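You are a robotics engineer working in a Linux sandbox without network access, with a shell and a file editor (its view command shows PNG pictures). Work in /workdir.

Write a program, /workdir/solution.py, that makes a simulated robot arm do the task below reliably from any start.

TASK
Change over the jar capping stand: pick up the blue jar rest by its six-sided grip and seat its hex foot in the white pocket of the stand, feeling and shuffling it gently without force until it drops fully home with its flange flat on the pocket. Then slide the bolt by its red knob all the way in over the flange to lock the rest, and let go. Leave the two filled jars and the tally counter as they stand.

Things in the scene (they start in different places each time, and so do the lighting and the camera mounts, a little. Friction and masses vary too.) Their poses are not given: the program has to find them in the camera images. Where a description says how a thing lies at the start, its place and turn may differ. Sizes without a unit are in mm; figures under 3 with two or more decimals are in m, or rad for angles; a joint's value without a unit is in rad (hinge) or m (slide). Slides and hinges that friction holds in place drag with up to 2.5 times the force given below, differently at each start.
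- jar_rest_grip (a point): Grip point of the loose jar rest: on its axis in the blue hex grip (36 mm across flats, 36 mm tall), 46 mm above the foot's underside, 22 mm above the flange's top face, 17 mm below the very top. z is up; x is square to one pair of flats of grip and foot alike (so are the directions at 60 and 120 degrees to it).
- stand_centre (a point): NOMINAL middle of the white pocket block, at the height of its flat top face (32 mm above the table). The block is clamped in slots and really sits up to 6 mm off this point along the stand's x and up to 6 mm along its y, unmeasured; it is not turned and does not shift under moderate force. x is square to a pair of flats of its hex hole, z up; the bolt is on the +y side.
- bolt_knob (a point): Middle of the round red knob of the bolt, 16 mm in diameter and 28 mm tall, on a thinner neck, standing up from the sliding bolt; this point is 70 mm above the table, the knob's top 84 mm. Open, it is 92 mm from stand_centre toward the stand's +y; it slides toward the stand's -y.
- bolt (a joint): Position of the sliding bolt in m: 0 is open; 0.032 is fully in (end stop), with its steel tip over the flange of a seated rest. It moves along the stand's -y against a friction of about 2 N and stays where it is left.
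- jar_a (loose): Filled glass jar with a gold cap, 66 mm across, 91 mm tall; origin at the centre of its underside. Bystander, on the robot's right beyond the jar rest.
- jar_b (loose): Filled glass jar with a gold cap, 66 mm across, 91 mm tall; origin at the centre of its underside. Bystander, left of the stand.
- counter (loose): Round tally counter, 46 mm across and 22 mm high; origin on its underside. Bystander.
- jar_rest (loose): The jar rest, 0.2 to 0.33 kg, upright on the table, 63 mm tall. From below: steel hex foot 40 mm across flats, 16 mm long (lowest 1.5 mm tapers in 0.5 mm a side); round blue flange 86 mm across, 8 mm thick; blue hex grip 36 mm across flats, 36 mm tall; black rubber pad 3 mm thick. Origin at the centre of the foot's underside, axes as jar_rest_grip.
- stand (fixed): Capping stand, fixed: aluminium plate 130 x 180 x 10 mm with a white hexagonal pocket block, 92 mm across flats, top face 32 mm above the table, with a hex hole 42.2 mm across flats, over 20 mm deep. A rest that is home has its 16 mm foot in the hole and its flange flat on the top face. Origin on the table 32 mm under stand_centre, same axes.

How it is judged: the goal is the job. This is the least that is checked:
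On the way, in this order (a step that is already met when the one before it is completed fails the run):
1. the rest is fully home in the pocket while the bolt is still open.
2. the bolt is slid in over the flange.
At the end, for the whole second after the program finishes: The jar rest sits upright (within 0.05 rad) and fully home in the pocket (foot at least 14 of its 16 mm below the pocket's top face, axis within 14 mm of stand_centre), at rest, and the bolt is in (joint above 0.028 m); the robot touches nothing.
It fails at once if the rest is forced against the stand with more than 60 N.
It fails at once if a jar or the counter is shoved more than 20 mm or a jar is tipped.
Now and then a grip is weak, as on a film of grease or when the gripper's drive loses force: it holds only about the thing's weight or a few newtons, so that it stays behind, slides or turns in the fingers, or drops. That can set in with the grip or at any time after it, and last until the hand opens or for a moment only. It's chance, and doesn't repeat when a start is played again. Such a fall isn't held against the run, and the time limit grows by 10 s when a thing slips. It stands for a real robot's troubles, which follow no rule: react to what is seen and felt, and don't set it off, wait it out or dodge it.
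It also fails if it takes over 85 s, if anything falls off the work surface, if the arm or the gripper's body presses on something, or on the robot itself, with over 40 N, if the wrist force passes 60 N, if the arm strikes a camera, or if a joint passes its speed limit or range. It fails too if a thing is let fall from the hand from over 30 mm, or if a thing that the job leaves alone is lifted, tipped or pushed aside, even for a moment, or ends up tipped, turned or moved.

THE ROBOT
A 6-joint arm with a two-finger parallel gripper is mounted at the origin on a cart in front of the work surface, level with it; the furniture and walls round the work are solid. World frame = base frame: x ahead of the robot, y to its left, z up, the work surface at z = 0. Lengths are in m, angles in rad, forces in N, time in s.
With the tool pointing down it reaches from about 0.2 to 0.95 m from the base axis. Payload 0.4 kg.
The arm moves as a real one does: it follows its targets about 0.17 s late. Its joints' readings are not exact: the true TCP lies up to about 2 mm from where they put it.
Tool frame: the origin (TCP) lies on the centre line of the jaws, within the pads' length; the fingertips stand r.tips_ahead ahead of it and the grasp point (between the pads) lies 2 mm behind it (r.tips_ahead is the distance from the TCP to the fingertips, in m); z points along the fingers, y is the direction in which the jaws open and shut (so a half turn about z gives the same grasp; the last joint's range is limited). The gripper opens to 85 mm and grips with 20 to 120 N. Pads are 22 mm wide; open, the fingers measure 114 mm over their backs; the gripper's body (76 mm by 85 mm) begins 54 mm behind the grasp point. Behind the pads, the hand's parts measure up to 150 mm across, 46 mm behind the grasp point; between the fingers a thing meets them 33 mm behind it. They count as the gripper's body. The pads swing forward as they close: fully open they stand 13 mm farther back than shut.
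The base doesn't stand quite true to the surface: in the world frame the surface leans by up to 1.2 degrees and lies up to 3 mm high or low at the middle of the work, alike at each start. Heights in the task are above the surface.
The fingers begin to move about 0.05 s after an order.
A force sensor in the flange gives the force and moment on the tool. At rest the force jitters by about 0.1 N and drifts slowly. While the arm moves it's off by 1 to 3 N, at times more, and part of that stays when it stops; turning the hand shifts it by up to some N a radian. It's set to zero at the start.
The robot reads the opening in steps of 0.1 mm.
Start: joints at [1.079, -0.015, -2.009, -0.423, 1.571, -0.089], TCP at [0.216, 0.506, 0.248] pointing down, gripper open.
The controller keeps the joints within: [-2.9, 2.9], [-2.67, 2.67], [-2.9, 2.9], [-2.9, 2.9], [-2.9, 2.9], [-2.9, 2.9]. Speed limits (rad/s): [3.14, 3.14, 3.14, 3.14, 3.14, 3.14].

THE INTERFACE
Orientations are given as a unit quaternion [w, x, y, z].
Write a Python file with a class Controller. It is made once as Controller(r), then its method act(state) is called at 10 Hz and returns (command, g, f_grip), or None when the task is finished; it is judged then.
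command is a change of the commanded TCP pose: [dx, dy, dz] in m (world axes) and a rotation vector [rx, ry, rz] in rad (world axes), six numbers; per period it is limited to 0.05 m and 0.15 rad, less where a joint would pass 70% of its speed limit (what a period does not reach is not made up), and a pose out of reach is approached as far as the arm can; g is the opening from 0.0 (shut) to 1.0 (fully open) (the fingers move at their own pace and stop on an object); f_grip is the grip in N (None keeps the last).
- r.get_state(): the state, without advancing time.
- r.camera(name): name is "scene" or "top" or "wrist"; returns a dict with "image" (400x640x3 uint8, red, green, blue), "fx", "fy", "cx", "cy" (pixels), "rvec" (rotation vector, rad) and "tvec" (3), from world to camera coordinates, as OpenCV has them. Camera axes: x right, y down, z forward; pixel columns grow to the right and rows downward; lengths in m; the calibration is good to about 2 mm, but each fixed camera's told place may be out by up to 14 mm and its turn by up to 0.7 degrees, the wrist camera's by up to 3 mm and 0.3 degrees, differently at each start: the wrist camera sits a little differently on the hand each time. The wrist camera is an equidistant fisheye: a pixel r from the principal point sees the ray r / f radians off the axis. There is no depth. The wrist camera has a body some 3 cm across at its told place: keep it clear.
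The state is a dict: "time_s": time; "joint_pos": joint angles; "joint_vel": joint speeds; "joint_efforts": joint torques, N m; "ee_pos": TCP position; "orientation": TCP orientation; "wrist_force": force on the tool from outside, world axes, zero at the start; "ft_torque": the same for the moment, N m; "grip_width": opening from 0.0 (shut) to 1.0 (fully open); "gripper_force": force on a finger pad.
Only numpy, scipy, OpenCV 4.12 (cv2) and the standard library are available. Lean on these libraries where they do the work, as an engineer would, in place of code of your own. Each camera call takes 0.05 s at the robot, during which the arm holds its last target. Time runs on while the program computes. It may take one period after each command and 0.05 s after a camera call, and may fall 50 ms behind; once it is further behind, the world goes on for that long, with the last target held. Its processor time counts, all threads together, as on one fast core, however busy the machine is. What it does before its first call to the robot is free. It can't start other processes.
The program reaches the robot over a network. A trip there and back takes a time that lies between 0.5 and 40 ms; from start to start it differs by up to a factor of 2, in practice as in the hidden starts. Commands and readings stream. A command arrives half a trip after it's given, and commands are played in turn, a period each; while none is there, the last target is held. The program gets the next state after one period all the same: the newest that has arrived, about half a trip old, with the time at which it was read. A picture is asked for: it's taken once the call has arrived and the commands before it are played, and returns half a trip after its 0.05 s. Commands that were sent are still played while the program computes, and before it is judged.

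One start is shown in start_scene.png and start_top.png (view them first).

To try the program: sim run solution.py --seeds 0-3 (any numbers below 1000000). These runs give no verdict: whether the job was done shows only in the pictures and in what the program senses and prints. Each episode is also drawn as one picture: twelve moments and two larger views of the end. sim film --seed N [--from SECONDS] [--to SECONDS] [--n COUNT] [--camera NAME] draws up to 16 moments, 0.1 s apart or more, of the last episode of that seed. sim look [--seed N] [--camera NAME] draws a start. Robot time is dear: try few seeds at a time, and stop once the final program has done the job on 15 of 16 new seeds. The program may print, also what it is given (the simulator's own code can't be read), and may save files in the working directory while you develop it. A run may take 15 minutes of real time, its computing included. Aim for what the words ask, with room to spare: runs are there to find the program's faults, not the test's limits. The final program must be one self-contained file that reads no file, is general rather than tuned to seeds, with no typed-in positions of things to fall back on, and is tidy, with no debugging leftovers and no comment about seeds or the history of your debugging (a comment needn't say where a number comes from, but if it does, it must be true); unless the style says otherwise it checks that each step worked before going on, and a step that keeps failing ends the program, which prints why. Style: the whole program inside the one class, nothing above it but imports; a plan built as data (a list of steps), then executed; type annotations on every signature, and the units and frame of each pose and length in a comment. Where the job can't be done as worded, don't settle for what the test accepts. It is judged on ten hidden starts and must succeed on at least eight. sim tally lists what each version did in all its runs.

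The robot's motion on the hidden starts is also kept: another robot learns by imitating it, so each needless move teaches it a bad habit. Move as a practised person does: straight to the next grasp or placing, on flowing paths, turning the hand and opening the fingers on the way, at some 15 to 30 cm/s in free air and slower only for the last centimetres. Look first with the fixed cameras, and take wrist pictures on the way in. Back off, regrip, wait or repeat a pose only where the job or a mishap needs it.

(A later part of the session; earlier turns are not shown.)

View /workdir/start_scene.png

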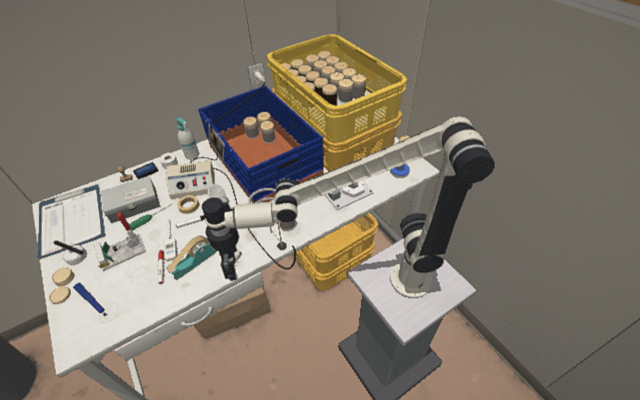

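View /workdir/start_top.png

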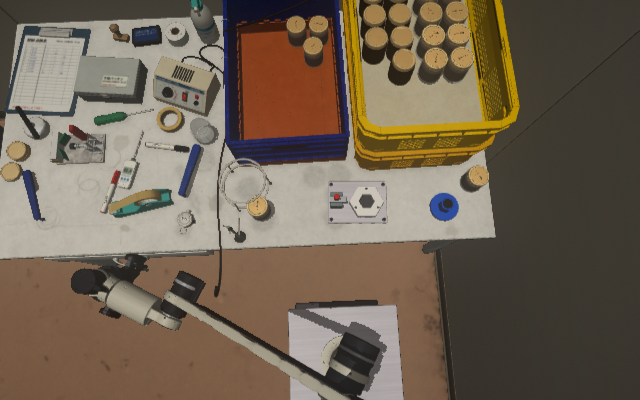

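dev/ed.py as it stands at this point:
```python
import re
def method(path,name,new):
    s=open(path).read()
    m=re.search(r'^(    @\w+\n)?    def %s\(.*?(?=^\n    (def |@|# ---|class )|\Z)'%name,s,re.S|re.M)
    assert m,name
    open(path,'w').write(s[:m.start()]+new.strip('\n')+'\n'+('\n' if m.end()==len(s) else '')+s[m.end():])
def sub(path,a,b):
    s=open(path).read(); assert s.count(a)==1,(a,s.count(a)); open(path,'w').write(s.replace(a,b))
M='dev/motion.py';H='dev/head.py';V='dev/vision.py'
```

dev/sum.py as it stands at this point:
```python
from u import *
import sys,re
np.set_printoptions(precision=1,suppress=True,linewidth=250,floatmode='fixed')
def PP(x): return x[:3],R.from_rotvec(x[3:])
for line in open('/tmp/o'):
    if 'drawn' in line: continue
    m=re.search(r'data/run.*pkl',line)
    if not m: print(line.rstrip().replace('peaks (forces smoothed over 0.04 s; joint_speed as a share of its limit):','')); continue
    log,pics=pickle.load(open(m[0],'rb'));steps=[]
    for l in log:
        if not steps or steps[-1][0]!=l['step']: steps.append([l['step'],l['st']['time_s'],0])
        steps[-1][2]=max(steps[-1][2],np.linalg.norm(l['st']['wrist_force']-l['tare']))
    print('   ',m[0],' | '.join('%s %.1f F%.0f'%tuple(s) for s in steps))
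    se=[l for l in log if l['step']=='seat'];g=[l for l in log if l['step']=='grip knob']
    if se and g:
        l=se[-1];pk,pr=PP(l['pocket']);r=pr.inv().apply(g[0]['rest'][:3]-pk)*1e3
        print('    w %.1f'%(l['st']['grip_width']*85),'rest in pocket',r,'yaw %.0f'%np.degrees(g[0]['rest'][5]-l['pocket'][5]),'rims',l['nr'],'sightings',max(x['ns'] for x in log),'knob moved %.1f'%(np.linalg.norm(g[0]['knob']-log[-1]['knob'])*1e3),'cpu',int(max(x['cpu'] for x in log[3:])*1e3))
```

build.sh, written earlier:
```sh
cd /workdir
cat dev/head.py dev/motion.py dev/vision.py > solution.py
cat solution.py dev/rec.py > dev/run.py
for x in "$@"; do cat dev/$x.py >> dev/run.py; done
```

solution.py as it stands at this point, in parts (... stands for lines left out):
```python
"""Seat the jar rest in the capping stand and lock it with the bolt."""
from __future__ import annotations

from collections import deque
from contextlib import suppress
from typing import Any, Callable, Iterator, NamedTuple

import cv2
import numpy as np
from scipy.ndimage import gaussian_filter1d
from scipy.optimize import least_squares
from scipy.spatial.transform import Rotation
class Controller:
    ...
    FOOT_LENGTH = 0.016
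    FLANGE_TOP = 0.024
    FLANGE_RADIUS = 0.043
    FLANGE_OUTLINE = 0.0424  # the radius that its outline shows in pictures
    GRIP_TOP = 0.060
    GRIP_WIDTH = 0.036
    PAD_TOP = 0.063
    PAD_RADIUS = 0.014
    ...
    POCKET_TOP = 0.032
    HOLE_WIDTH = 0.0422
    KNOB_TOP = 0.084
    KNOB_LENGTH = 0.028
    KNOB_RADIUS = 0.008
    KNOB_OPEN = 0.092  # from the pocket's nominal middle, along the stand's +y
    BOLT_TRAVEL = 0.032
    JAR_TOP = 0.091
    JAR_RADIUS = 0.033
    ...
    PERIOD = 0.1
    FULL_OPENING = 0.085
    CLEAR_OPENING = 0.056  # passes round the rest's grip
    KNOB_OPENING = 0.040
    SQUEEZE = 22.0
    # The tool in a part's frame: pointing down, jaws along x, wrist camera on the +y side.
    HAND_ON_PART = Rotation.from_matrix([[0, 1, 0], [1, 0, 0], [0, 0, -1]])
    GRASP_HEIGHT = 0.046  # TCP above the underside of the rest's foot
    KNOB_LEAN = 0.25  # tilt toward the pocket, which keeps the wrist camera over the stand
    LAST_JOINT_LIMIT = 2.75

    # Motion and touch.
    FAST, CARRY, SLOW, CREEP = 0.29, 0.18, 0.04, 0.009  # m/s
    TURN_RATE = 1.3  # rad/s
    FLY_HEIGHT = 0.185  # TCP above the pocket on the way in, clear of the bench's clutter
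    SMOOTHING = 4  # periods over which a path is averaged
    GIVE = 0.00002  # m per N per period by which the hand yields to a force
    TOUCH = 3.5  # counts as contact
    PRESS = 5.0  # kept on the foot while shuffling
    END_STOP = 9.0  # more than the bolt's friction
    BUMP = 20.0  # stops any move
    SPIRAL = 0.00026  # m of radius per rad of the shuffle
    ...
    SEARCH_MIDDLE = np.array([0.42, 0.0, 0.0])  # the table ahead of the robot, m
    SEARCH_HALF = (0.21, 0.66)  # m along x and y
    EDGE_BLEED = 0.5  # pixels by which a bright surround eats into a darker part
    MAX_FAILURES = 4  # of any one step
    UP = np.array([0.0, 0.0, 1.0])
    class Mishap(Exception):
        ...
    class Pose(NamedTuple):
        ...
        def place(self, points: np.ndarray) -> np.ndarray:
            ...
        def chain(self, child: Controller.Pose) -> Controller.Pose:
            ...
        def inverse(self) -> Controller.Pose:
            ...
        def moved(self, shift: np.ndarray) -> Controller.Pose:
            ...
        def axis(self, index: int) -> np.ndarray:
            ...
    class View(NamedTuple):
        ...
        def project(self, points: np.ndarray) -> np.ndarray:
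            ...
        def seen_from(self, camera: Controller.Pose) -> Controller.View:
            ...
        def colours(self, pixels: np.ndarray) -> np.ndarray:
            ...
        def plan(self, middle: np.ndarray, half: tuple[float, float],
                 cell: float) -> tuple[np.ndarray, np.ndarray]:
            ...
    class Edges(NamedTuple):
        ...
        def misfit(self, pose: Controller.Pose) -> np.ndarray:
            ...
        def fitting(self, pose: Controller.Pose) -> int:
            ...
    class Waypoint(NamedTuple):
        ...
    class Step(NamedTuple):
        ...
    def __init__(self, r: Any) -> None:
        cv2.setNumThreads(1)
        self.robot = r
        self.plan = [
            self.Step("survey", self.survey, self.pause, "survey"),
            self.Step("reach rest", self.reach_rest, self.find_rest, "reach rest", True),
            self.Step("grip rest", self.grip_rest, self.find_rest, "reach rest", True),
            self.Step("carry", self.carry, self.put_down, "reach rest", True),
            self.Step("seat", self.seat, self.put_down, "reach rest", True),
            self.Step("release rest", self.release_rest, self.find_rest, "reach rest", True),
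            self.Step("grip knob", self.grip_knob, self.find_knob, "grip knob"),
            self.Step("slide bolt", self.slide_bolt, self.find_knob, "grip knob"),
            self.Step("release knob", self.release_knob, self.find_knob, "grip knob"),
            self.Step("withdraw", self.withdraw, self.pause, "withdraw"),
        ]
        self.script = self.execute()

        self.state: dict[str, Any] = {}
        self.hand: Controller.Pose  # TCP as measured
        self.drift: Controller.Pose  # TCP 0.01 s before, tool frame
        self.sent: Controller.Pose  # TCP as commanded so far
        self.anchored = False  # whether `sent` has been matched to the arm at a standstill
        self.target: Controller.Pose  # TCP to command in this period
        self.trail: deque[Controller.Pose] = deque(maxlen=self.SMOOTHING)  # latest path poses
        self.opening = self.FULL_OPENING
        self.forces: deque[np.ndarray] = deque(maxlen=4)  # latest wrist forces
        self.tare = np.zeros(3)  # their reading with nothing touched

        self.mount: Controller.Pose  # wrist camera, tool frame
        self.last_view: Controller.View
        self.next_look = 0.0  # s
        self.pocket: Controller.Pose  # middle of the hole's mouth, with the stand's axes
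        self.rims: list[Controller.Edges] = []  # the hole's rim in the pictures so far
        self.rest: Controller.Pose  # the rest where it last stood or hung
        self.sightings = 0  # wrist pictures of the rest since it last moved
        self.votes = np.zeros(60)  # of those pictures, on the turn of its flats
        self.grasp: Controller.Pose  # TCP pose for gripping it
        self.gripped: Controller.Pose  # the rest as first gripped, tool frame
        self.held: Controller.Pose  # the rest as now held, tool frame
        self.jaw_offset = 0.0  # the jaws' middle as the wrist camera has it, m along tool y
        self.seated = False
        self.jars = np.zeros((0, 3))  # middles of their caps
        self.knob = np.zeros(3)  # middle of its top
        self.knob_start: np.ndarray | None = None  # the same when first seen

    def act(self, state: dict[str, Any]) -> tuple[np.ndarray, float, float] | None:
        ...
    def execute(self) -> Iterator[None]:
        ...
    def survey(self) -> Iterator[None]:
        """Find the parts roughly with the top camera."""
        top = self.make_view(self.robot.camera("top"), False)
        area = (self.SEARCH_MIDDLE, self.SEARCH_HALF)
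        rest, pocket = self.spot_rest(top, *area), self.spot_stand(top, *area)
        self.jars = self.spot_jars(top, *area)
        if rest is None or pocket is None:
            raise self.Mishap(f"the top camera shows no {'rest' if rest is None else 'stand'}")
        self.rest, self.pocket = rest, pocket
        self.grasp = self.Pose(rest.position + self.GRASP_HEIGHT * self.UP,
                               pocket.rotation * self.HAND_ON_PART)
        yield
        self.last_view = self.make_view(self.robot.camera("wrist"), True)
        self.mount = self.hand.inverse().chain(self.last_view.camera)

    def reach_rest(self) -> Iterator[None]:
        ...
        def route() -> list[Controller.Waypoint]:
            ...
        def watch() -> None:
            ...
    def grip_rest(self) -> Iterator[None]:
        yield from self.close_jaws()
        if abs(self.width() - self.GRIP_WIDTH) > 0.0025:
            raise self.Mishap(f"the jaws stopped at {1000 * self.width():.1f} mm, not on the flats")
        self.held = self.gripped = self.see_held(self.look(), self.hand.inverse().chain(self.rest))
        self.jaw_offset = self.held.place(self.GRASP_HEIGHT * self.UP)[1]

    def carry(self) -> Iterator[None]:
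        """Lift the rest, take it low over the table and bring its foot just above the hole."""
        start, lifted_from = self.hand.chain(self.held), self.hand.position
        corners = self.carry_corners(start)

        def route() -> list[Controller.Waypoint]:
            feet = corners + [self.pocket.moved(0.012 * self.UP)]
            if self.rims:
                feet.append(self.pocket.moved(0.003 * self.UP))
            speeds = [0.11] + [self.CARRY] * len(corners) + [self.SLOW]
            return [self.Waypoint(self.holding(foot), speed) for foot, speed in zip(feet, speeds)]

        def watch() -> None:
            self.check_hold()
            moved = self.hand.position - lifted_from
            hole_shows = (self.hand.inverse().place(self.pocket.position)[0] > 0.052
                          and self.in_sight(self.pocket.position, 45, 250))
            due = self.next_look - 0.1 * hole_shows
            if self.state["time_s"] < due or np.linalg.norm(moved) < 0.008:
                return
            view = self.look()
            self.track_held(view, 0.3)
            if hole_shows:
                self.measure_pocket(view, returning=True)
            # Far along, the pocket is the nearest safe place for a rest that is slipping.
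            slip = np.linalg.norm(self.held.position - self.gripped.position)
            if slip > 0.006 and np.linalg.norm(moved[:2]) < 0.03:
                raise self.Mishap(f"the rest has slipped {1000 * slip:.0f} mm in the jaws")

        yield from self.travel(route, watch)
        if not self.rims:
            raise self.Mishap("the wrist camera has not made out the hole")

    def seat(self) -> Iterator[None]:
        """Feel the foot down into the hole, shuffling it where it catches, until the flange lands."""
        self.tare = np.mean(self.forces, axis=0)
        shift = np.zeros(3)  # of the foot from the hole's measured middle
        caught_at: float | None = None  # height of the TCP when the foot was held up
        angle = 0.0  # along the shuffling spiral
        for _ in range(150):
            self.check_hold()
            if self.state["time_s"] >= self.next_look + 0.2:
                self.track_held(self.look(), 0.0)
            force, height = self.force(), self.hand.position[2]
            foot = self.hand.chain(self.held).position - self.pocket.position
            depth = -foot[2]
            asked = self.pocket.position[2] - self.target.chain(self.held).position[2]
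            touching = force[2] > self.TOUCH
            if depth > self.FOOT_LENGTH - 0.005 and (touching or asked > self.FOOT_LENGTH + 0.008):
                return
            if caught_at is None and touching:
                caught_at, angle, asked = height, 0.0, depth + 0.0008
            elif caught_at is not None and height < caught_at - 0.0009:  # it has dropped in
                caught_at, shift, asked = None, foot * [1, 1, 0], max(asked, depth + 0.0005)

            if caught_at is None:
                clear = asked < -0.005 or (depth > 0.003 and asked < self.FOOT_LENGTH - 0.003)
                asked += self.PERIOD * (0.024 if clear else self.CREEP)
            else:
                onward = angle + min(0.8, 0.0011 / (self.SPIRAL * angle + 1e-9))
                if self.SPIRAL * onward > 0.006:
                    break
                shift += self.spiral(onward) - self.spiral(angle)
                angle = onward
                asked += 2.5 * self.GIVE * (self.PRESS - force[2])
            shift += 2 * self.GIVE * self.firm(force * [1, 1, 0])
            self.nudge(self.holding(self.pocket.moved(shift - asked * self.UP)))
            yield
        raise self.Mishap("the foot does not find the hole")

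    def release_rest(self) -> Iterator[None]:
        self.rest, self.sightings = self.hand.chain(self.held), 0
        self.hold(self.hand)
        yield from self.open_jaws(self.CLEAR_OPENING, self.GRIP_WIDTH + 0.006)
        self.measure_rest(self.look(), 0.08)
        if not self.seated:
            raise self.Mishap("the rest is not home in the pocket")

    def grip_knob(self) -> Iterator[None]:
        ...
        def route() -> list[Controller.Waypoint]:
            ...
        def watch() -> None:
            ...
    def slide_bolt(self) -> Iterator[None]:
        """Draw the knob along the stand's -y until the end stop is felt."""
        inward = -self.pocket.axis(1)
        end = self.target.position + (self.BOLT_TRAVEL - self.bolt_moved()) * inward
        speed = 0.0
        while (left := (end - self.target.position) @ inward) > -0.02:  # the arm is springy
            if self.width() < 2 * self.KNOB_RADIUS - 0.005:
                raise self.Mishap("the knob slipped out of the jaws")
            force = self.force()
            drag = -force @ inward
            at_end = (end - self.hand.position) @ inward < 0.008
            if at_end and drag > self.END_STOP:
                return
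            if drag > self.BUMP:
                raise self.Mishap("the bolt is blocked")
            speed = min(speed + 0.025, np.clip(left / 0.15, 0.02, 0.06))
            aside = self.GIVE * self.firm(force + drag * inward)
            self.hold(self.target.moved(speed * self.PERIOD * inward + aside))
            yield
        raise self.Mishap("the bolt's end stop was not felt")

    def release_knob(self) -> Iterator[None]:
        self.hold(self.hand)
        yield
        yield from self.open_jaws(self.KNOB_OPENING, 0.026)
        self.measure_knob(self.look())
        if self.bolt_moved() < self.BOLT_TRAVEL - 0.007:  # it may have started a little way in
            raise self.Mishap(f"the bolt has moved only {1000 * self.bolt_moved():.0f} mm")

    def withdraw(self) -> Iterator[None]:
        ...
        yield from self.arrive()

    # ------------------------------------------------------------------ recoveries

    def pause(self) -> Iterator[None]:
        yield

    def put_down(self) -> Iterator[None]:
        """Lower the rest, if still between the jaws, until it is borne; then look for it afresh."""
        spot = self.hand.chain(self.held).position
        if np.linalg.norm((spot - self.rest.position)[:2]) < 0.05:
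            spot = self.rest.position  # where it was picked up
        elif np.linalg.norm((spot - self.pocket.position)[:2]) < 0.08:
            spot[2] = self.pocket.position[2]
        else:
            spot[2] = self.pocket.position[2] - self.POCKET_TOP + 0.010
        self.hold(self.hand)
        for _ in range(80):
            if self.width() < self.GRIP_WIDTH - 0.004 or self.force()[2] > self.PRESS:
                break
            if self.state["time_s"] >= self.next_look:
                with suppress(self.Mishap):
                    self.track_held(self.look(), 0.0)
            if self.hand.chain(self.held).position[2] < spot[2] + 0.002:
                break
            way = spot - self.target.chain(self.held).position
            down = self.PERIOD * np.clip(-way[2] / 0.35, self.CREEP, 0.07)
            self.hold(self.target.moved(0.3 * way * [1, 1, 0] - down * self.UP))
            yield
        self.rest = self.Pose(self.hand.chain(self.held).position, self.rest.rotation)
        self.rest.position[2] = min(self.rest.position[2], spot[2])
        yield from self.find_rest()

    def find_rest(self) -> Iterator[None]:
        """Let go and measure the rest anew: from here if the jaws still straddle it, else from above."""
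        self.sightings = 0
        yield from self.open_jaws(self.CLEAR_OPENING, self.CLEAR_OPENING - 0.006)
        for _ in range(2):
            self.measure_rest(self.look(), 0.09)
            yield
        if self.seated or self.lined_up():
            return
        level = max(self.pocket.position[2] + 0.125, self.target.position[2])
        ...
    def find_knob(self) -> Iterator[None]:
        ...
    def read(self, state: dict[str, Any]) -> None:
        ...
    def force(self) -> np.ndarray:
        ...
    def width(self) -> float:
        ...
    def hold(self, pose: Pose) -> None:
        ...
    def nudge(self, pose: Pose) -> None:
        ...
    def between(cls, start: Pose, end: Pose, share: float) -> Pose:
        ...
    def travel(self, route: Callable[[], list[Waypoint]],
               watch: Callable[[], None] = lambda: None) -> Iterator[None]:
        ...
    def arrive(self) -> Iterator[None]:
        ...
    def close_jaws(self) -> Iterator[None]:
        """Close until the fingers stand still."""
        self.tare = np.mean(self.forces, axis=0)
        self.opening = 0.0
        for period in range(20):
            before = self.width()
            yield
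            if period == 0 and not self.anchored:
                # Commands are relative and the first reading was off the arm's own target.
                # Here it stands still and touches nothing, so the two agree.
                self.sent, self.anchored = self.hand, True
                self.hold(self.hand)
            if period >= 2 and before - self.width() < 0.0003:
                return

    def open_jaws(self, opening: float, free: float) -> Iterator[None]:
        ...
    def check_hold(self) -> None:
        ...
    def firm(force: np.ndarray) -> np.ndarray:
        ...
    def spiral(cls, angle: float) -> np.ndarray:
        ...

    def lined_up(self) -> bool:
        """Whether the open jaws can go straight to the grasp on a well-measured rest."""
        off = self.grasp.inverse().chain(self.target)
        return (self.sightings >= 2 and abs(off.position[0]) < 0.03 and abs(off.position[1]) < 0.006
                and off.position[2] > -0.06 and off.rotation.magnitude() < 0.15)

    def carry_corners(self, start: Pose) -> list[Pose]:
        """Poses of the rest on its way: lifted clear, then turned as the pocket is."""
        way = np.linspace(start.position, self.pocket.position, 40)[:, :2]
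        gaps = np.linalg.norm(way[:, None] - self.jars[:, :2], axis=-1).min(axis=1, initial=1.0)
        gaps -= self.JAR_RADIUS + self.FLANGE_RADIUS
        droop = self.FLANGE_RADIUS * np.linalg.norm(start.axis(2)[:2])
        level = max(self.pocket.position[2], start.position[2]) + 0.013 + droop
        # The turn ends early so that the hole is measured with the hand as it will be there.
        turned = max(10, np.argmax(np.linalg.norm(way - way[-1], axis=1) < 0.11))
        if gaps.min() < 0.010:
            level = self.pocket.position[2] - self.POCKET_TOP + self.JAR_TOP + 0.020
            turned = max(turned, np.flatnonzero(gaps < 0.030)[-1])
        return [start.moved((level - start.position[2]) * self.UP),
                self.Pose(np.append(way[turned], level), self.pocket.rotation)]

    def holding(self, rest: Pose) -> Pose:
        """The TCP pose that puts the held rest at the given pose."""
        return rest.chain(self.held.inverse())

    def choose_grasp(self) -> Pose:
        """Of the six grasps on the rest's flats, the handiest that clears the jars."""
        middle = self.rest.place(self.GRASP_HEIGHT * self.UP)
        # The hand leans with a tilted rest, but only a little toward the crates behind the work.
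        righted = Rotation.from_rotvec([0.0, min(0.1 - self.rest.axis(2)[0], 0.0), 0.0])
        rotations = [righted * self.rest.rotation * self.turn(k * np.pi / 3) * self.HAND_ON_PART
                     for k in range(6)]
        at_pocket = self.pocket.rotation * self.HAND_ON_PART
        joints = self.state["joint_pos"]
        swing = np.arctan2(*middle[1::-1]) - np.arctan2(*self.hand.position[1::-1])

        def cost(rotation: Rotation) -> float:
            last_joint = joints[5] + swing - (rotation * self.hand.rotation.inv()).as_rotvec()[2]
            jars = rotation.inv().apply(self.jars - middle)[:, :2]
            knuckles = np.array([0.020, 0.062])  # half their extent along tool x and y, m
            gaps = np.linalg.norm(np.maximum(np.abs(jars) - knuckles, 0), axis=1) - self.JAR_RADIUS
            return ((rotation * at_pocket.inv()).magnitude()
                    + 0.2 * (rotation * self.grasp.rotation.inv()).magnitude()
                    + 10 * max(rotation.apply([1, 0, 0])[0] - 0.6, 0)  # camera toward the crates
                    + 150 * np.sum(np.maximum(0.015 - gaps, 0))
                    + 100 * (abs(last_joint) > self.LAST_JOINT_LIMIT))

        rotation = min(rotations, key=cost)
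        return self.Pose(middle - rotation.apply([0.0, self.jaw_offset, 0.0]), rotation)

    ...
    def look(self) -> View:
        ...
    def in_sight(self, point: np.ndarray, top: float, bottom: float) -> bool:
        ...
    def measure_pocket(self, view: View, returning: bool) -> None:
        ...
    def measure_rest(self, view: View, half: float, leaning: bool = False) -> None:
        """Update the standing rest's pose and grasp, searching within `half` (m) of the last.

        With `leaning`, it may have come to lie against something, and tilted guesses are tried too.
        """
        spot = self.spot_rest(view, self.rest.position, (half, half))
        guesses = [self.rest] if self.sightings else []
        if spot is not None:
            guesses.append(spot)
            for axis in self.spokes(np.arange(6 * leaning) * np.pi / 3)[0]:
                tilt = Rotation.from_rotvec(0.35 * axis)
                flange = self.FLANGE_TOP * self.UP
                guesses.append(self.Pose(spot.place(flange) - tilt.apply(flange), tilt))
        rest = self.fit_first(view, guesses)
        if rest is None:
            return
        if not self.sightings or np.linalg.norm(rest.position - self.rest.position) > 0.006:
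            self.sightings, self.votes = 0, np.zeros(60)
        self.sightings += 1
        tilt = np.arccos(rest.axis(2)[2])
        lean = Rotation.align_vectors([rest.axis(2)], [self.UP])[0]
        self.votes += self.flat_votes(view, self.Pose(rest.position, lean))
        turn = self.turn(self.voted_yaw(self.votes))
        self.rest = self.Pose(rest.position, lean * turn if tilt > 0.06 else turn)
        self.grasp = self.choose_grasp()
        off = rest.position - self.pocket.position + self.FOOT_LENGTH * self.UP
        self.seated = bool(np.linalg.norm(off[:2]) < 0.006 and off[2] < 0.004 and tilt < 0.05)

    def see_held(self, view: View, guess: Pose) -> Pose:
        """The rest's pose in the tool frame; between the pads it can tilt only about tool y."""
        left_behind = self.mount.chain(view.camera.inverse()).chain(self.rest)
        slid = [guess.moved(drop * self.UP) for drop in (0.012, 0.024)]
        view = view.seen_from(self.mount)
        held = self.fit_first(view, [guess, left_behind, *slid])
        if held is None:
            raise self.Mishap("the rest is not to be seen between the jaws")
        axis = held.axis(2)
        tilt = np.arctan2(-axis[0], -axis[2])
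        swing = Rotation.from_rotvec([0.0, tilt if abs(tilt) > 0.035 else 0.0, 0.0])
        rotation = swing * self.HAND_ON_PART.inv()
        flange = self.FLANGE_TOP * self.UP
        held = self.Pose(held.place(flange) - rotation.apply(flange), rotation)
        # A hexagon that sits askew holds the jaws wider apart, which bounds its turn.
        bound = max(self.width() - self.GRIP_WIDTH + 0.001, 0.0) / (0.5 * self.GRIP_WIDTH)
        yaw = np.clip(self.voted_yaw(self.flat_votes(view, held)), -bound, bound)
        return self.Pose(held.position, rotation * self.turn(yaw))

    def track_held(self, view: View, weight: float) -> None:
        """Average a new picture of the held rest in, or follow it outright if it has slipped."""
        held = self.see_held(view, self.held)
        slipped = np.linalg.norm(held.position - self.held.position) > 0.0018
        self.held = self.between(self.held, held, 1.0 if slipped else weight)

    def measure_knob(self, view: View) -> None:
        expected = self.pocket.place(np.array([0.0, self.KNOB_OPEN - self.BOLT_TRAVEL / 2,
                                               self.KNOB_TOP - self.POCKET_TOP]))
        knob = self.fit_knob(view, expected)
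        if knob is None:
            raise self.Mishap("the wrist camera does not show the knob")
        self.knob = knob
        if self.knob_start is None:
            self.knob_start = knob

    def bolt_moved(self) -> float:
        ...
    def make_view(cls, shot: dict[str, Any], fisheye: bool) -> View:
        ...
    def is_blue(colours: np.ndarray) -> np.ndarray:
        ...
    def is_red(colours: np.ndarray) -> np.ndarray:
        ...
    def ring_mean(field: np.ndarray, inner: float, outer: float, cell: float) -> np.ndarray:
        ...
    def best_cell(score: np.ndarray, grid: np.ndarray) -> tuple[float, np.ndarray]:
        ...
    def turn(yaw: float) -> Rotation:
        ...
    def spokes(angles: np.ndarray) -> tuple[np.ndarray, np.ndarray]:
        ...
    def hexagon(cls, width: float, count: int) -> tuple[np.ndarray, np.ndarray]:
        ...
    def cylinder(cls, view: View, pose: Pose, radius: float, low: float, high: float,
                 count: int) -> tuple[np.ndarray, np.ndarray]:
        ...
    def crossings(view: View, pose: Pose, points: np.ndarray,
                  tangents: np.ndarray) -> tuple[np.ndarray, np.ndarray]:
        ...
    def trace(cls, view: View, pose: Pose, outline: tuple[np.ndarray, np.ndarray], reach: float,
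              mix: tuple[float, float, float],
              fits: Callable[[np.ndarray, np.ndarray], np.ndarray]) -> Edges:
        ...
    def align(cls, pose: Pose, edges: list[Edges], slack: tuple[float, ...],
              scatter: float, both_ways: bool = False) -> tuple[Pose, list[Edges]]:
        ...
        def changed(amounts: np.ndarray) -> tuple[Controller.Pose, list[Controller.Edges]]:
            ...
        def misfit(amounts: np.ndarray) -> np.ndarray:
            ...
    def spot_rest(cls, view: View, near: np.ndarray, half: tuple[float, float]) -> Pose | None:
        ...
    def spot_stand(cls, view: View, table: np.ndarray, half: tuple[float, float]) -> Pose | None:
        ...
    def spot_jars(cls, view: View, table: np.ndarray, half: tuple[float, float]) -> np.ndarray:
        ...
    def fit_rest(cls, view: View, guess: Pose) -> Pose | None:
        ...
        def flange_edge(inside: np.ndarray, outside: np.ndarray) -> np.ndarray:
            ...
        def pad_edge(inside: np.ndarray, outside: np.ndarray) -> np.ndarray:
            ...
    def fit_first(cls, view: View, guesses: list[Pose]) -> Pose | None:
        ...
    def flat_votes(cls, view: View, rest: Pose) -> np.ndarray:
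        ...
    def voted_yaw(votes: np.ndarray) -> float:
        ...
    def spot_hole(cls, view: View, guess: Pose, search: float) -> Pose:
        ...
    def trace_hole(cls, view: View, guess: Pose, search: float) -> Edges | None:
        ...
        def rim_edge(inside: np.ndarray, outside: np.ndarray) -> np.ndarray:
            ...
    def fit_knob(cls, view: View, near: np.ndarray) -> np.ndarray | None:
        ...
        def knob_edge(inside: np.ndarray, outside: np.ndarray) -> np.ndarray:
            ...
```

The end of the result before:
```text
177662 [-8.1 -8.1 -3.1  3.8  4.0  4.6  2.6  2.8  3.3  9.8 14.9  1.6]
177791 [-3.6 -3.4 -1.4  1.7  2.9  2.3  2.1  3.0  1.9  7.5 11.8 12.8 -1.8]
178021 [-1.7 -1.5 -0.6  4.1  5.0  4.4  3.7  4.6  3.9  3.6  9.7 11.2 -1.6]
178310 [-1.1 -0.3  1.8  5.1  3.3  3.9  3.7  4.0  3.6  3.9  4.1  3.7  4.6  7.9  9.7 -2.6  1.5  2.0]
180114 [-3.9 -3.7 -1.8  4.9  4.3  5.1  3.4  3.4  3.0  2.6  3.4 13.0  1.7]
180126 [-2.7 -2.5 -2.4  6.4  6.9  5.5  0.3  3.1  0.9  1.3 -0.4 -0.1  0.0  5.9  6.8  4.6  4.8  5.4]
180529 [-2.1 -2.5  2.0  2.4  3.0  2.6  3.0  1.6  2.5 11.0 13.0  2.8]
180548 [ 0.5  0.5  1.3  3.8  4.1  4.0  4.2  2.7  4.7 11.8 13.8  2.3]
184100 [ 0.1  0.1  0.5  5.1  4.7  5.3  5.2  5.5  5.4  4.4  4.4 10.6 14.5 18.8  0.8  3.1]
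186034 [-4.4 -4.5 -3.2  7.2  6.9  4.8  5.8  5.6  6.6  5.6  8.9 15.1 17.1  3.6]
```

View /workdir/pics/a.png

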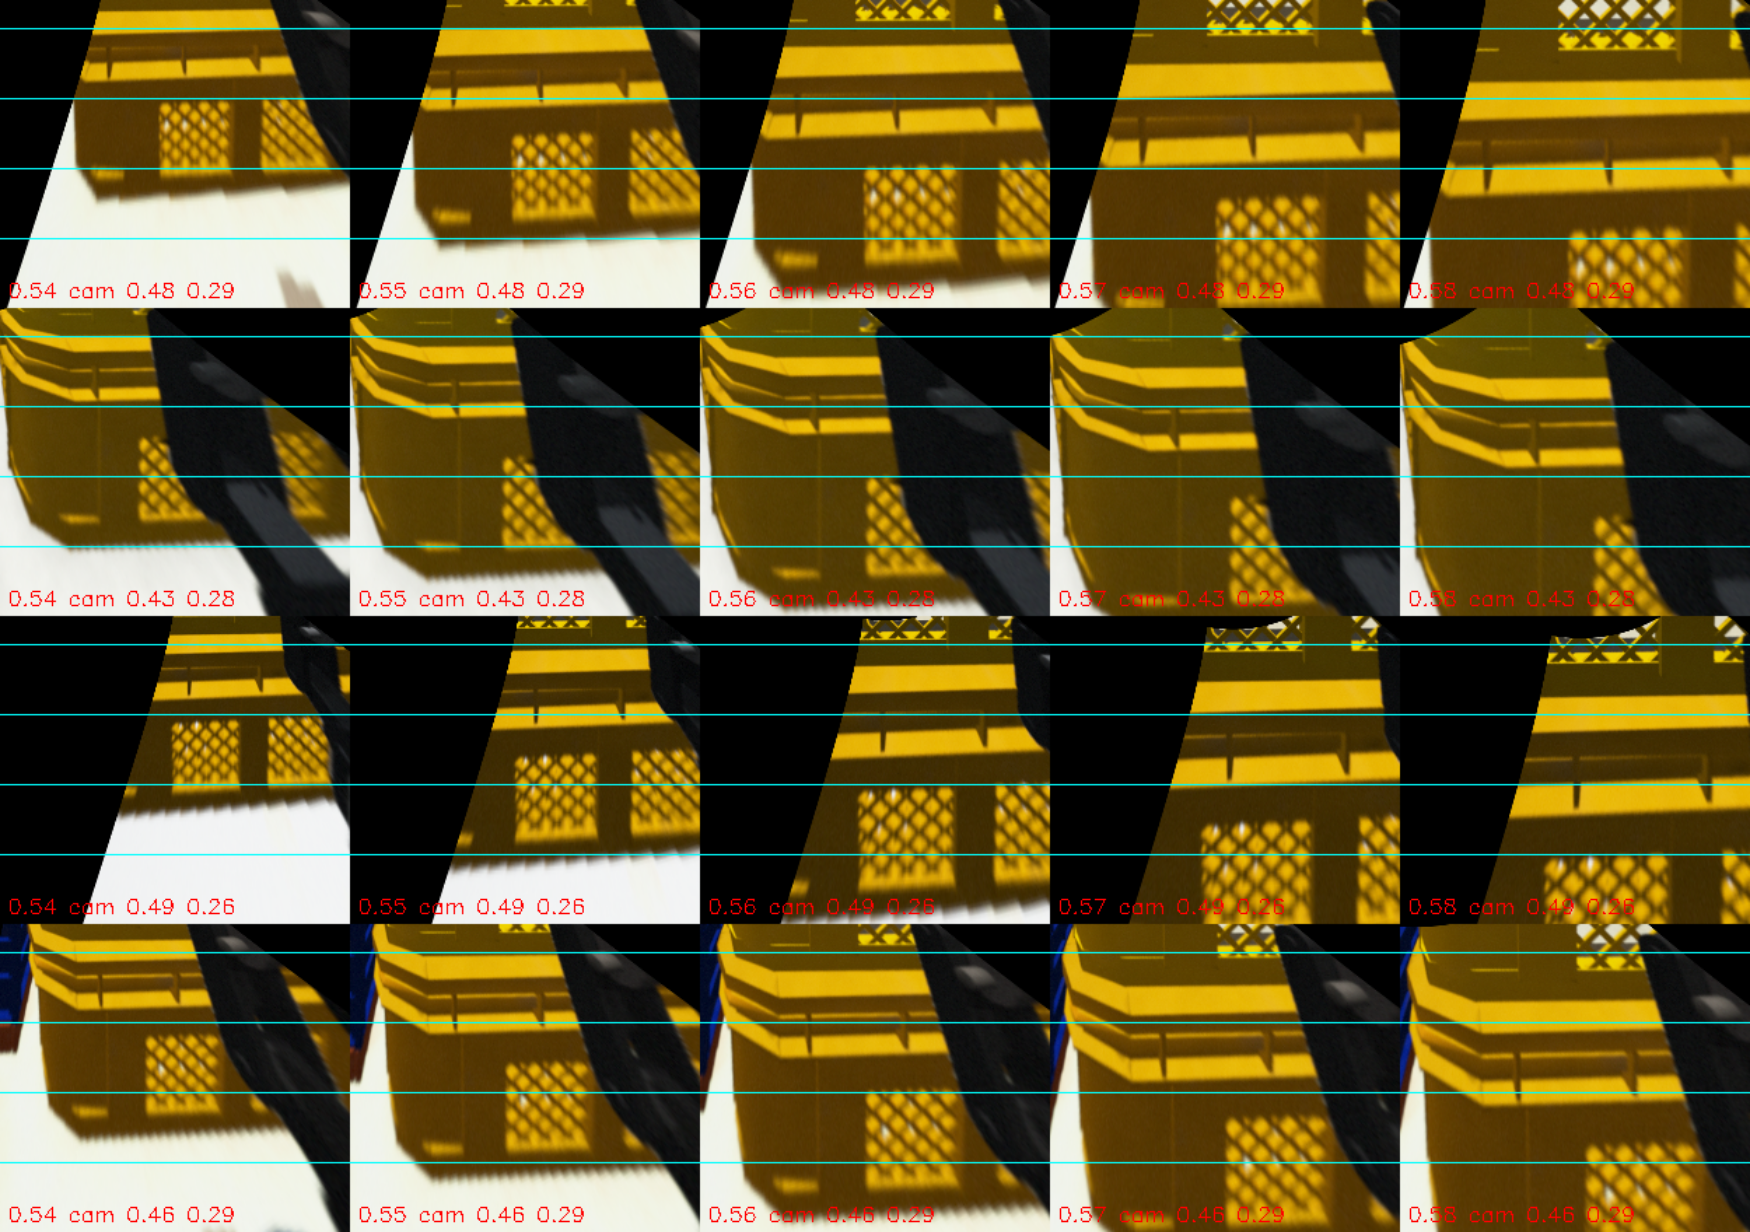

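```bash
cd /workdir; cat > dev/e8.py <<'E'
from ed import *
sub(M,'''        self.grasp = self.Pose(rest.position + self.GRASP_HEIGHT * self.UP,
                               pocket.rotation * self.HAND_ON_PART)
''','''        yaw = min(pocket.rotation.as_rotvec()[2], 0.15)  # more could outrun the last joint
        self.grasp = self.Pose(rest.position + self.GRASP_HEIGHT * self.UP,
                               self.turn(yaw) * self.HAND_ON_PART)
''')
sub(M,'''            raise self.Mishap(f"the jaws stopped at {1000 * self.width():.1f} mm, not on the flats")
        self.held = self.gripped = self.see_held(self.look(), self.hand.inverse().chain(self.rest))
''','''            raise self.Mishap(f"the jaws stopped at {1000 * self.width():.1f} mm, not on the flats")
        if self.state["gripper_force"] < 0.4 * self.SQUEEZE:
            raise self.Mishap("the jaws do not squeeze")
        held = self.see_held(self.look(), self.hand.inverse().chain(self.rest))
        if held is None:
            raise self.Mishap("the rest is not to be seen between the jaws")
        self.held, self.gripped, self.unseen = held, held, 0
''')
sub(M,'''        if held is None:
            raise self.Mishap("the rest is not to be seen between the jaws")
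        axis''','''        if held is None:
            return None
        axis''')
sub(M,'def see_held(self, view: View, guess: Pose) -> Pose:','def see_held(self, view: View, guess: Pose) -> Pose | None:')
sub(M,'''        slid = [guess.moved(drop * self.UP) for drop in (0.012, 0.024)]
''','''        slid = guess.moved(np.array([0.0, 0.0, 0.018]))
''')
sub(M,'[guess, left_behind, *slid]','[guess, left_behind, slid]')
method(M,'track_held','''
    def track_held(self, view: View, weight: float) -> None:
        """Average a new picture of the held rest in, or follow it outright if it has slipped."""
        held = self.see_held(view, self.held)
        self.unseen = self.unseen + 1 if held is None else 0
        if held is None:
            self.next_look = 0.0
            return
        slipped = np.linalg.norm(held.position - self.held.position) > 0.0018
        self.held = self.between(self.held, held, 1.0 if slipped else weight)
''')
method(M,'check_hold','''
    def holds_rest(self) -> bool:
        return self.width() > self.GRIP_WIDTH - 0.004

    def check_hold(self) -> None:
        if not self.holds_rest():
            raise self.Mishap("the rest slipped out of the jaws")
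        if self.unseen >= 2:
            raise self.Mishap("the rest is no longer to be seen between the jaws")
''')
sub(M,'''        self.jaw_offset = 0.0  #''','''        self.unseen = 0  # pictures in a row that did not show it there
        self.jaw_offset = 0.0  #''')
sub(M,'''            # Far along, the pocket is the nearest safe place for a rest that is slipping.
            slip = np.linalg.norm(self.held.position - self.gripped.position)
            if slip > 0.006 and np.linalg.norm(moved[:2]) < 0.03:
''','''            # Over the stand or a jar, the pocket is the best place for a rest that is slipping.
            slip = np.linalg.norm(self.held.position - self.gripped.position)
            if slip > 0.006 and (np.linalg.norm(moved[:2]) < 0.03 or self.over_bare_table()):
''')
method(M,'put_down','''
    def put_down(self) -> Iterator[None]:
        """Lower the rest, if still between the jaws, until it is borne; then look for it afresh."""
        foot = self.hand.chain(self.held).position
        from_pickup, from_pocket = (np.linalg.norm((foot - place.position)[:2])
                                    for place in (self.rest, self.pocket))
        if from_pickup > 0.03 and self.over_bare_table():
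            spot = np.append(foot[:2], self.pocket.position[2] - self.POCKET_TOP)
        elif from_pocket < 0.04:
            spot = np.append(foot[:2], self.pocket.position[2])
        else:
            spot = self.rest.position
        self.hold(self.hand)
        for _ in range(100):
            if not self.holds_rest() or self.force()[2] > self.PRESS:
                break
            if self.state["time_s"] >= self.next_look:
                self.track_held(self.look(), 0.0)
            foot = self.hand.chain(self.held).position
            if foot[2] < spot[2] + 0.002:
                break
            way = spot - self.target.chain(self.held).position
            distance = np.linalg.norm(way[:2])
            across = way * [1, 1, 0] * min(0.4, self.PERIOD * 0.12 / (distance + 1e-9))
            speed = self.CREEP if self.unseen else np.clip(-way[2] / 0.35, self.CREEP, 0.07)
            self.hold(self.target.moved(across - self.PERIOD * speed * (distance < 0.03) * self.UP))
            yield
        self.hold(self.hand)
        self.rest = self.Pose(np.append(foot[:2], min(foot[2], spot[2])), self.rest.rotation)
        yield from self.find_rest()
''')
sub(M,'''    def carry_corners(''','''    def over_bare_table(self) -> bool:
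        """Whether the held rest could be set straight down, clear of the stand and the jars."""
        foot = self.hand.chain(self.held).position
        jars = np.linalg.norm((self.jars - foot)[:, :2], axis=1).min(initial=1.0)
        return (np.linalg.norm((foot - self.pocket.position)[:2]) > 0.125
                and jars > self.JAR_RADIUS + self.FLANGE_RADIUS + 0.02)

    def carry_corners(''')
method(M,'carry_corners','''
    def carry_corners(self, start: Pose) -> list[Pose]:
        """Poses of the rest on its way: just lifted, then high enough and turned as the pocket is."""
        way = np.linspace(start.position, self.pocket.position, 40)[:, :2]
        to_go = np.linalg.norm(way - way[-1], axis=1)
        gaps = np.linalg.norm(way[:, None] - self.jars[:, :2], axis=-1).min(axis=1, initial=1.0)
        gaps -= self.JAR_RADIUS + self.FLANGE_RADIUS
        # The turn ends early, so that the hole is measured with the hand turned as it will be there.
        turned = max(10, np.argmax(to_go < 0.11))
        if gaps.min() < 0.010:
            lifted = level = self.pocket.position[2] - self.POCKET_TOP + self.JAR_TOP + 0.020
            turned = max(turned, np.flatnonzero(gaps < 0.030)[-1])
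        else:
            droop = self.FLANGE_RADIUS * np.linalg.norm(start.axis(2)[:2])
            level = max(self.pocket.position[2], start.position[2]) + 0.013 + droop
            lifted = level - np.clip(0.35 * (to_go[0] - 0.12), 0.0, 0.018)
        return [start.moved((lifted - start.position[2]) * self.UP),
                self.Pose(np.append(way[turned], level), self.pocket.rotation)]
''')
sub(M,'''            return ((rotation * at_pocket.inv()).magnitude()
                    + 0.2 * (rotation * self.grasp.rotation.inv()).magnitude()
                    + 10 * max(rotation.apply([1, 0, 0])[0] - 0.6, 0)  # camera toward the crates
''','''            camera = middle + rotation.apply(self.mount.position)
            return ((rotation * at_pocket.inv()).magnitude()
                    + 0.2 * (rotation * self.grasp.rotation.inv()).magnitude()
                    + 80 * max(camera[0] - camera_limit, 0)
''')
sub(M,'''        joints = self.state["joint_pos"]
''','''        camera_limit = max(middle[0], self.pocket.position[0]) + 0.035  # world x, short of the crates
        joints = self.state["joint_pos"]
''')
sub(M,'the handiest that clears the jars.','the handiest that clears the jars and crates.')
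sub(H,'LAST_JOINT_LIMIT = 2.75','LAST_JOINT_LIMIT = 2.8')
sub(H,'from contextlib import suppress\n','')
sub(M,'''            if at_end and drag > self.END_STOP:
''','''            stalled = np.linalg.norm(self.drift.position) / 0.01 < 0.012  # m/s
            if at_end and stalled and drag > self.END_STOP:
''')
sub(M,'''            if drag > self.BUMP:
''','''            if drag > self.BUMP and not at_end:
''')
sub(M,'np.clip(left / 0.15, 0.02, 0.06)','np.clip(left / 0.2, 0.015, 0.06)')
sub(M,'''        self.hold(self.hand)
        yield
        yield from self.open_jaws(self.KNOB_OPENING, 0.026)''','''        self.hold(self.hand)
        yield from self.open_jaws(self.KNOB_OPENING, 0.026)''')
sub(M,'''            if period >= 2 and before''','''            if period == 0:  # the pads creep forward as they take up load
                self.hold(self.target.moved(-0.001 * self.target.axis(2)))
            if period >= 2 and before''')
sub(M,'off[2] < 0.004','off[2] < 0.005')
E
python3 dev/e8.py; sh dev/build.sh; sim run dev/run.py --seeds 11,56,77,34 > /tmp/o; python3 dev/sum.py
```

```text
seed 11: ran (16.72 s)
   {'wrist_N': 16.7, 'joint_speed': 0.23}
  printed:
    5.6 s, carry: the rest has slipped 10 mm in the jaws
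    15.4 s: the rest is seated and the bolt is in.
    data/run_178361.pkl survey 0.0 F0 | reach rest 0.1 F3 | grip rest 4.9 F9 | carry 5.2 F3 | R:carry 5.6 F2 | reach rest 6.2 F1 | grip rest 6.9 F13 | carry 7.2 F4 | seat 9.3 F2 | release rest 11.1 F6 | grip knob 11.3 F11 | slide bolt 13.0 F12 | release knob 14.3 F15 | withdraw 14.5 F1
    w 35.6 rest in pocket [  0.6   0.0 -15.9] yaw -1 rims 5 sightings 4 knob moved 30.9 cpu 179
seed 56: ran (16.74 s)
   {'wrist_N': 15.48, 'joint_speed': 0.32}
  printed:
    3.5 s, reach rest: the wrist camera has not made out the rest
    15.4 s: the rest is seated and the bolt is in.
    data/run_185223.pkl survey 0.0 F0 | reach rest 0.1 F4 | R:reach rest 3.5 F3 | reach rest 4.5 F2 | grip rest 6.4 F8 | carry 6.7 F3 | seat 9.0 F10 | release rest 11.2 F17 | grip knob 11.4 F4 | slide bolt 13.1 F16 | release knob 14.3 F14 | withdraw 14.5 F2
    w 35.4 rest in pocket [  0.1   0.8 -14.5] yaw 0 rims 8 sightings 6 knob moved 30.2 cpu 162
seed 77: ran (16.28 s)
   {'wrist_N': 19.91, 'joint_speed': 0.27}
  printed:
    15.0 s: the rest is seated and the bolt is in.
    data/run_184033.pkl survey 0.0 F0 | reach rest 0.1 F3 | grip rest 5.6 F10 | carry 5.9 F4 | seat 9.2 F2 | release rest 11.0 F6 | grip knob 11.2 F8 | slide bolt 12.9 F9 | release knob 13.8 F19 | withdraw 14.0 F2
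    w 35.4 rest in pocket [  0.2   0.4 -16.8] yaw -0 rims 4 sightings 4 knob moved 28.6 cpu 157
seed 34: ran (15.98 s)
   {'wrist_N': 20.06, 'joint_speed': 0.33}
  printed:
    14.7 s: the rest is seated and the bolt is in.
    data/run_178466.pkl survey 0.0 F0 | reach rest 0.1 F3 | grip rest 4.9 F9 | carry 5.2 F4 | seat 8.2 F8 | release rest 10.6 F7 | grip knob 10.8 F10 | slide bolt 12.5 F14 | release knob 13.5 F19 | withdraw 13.7 F2
    w 35.4 rest in pocket [ -0.0   1.1 -16.1] yaw 0 rims 4 sightings 4 knob moved 29.0 cpu 109
4 run
```

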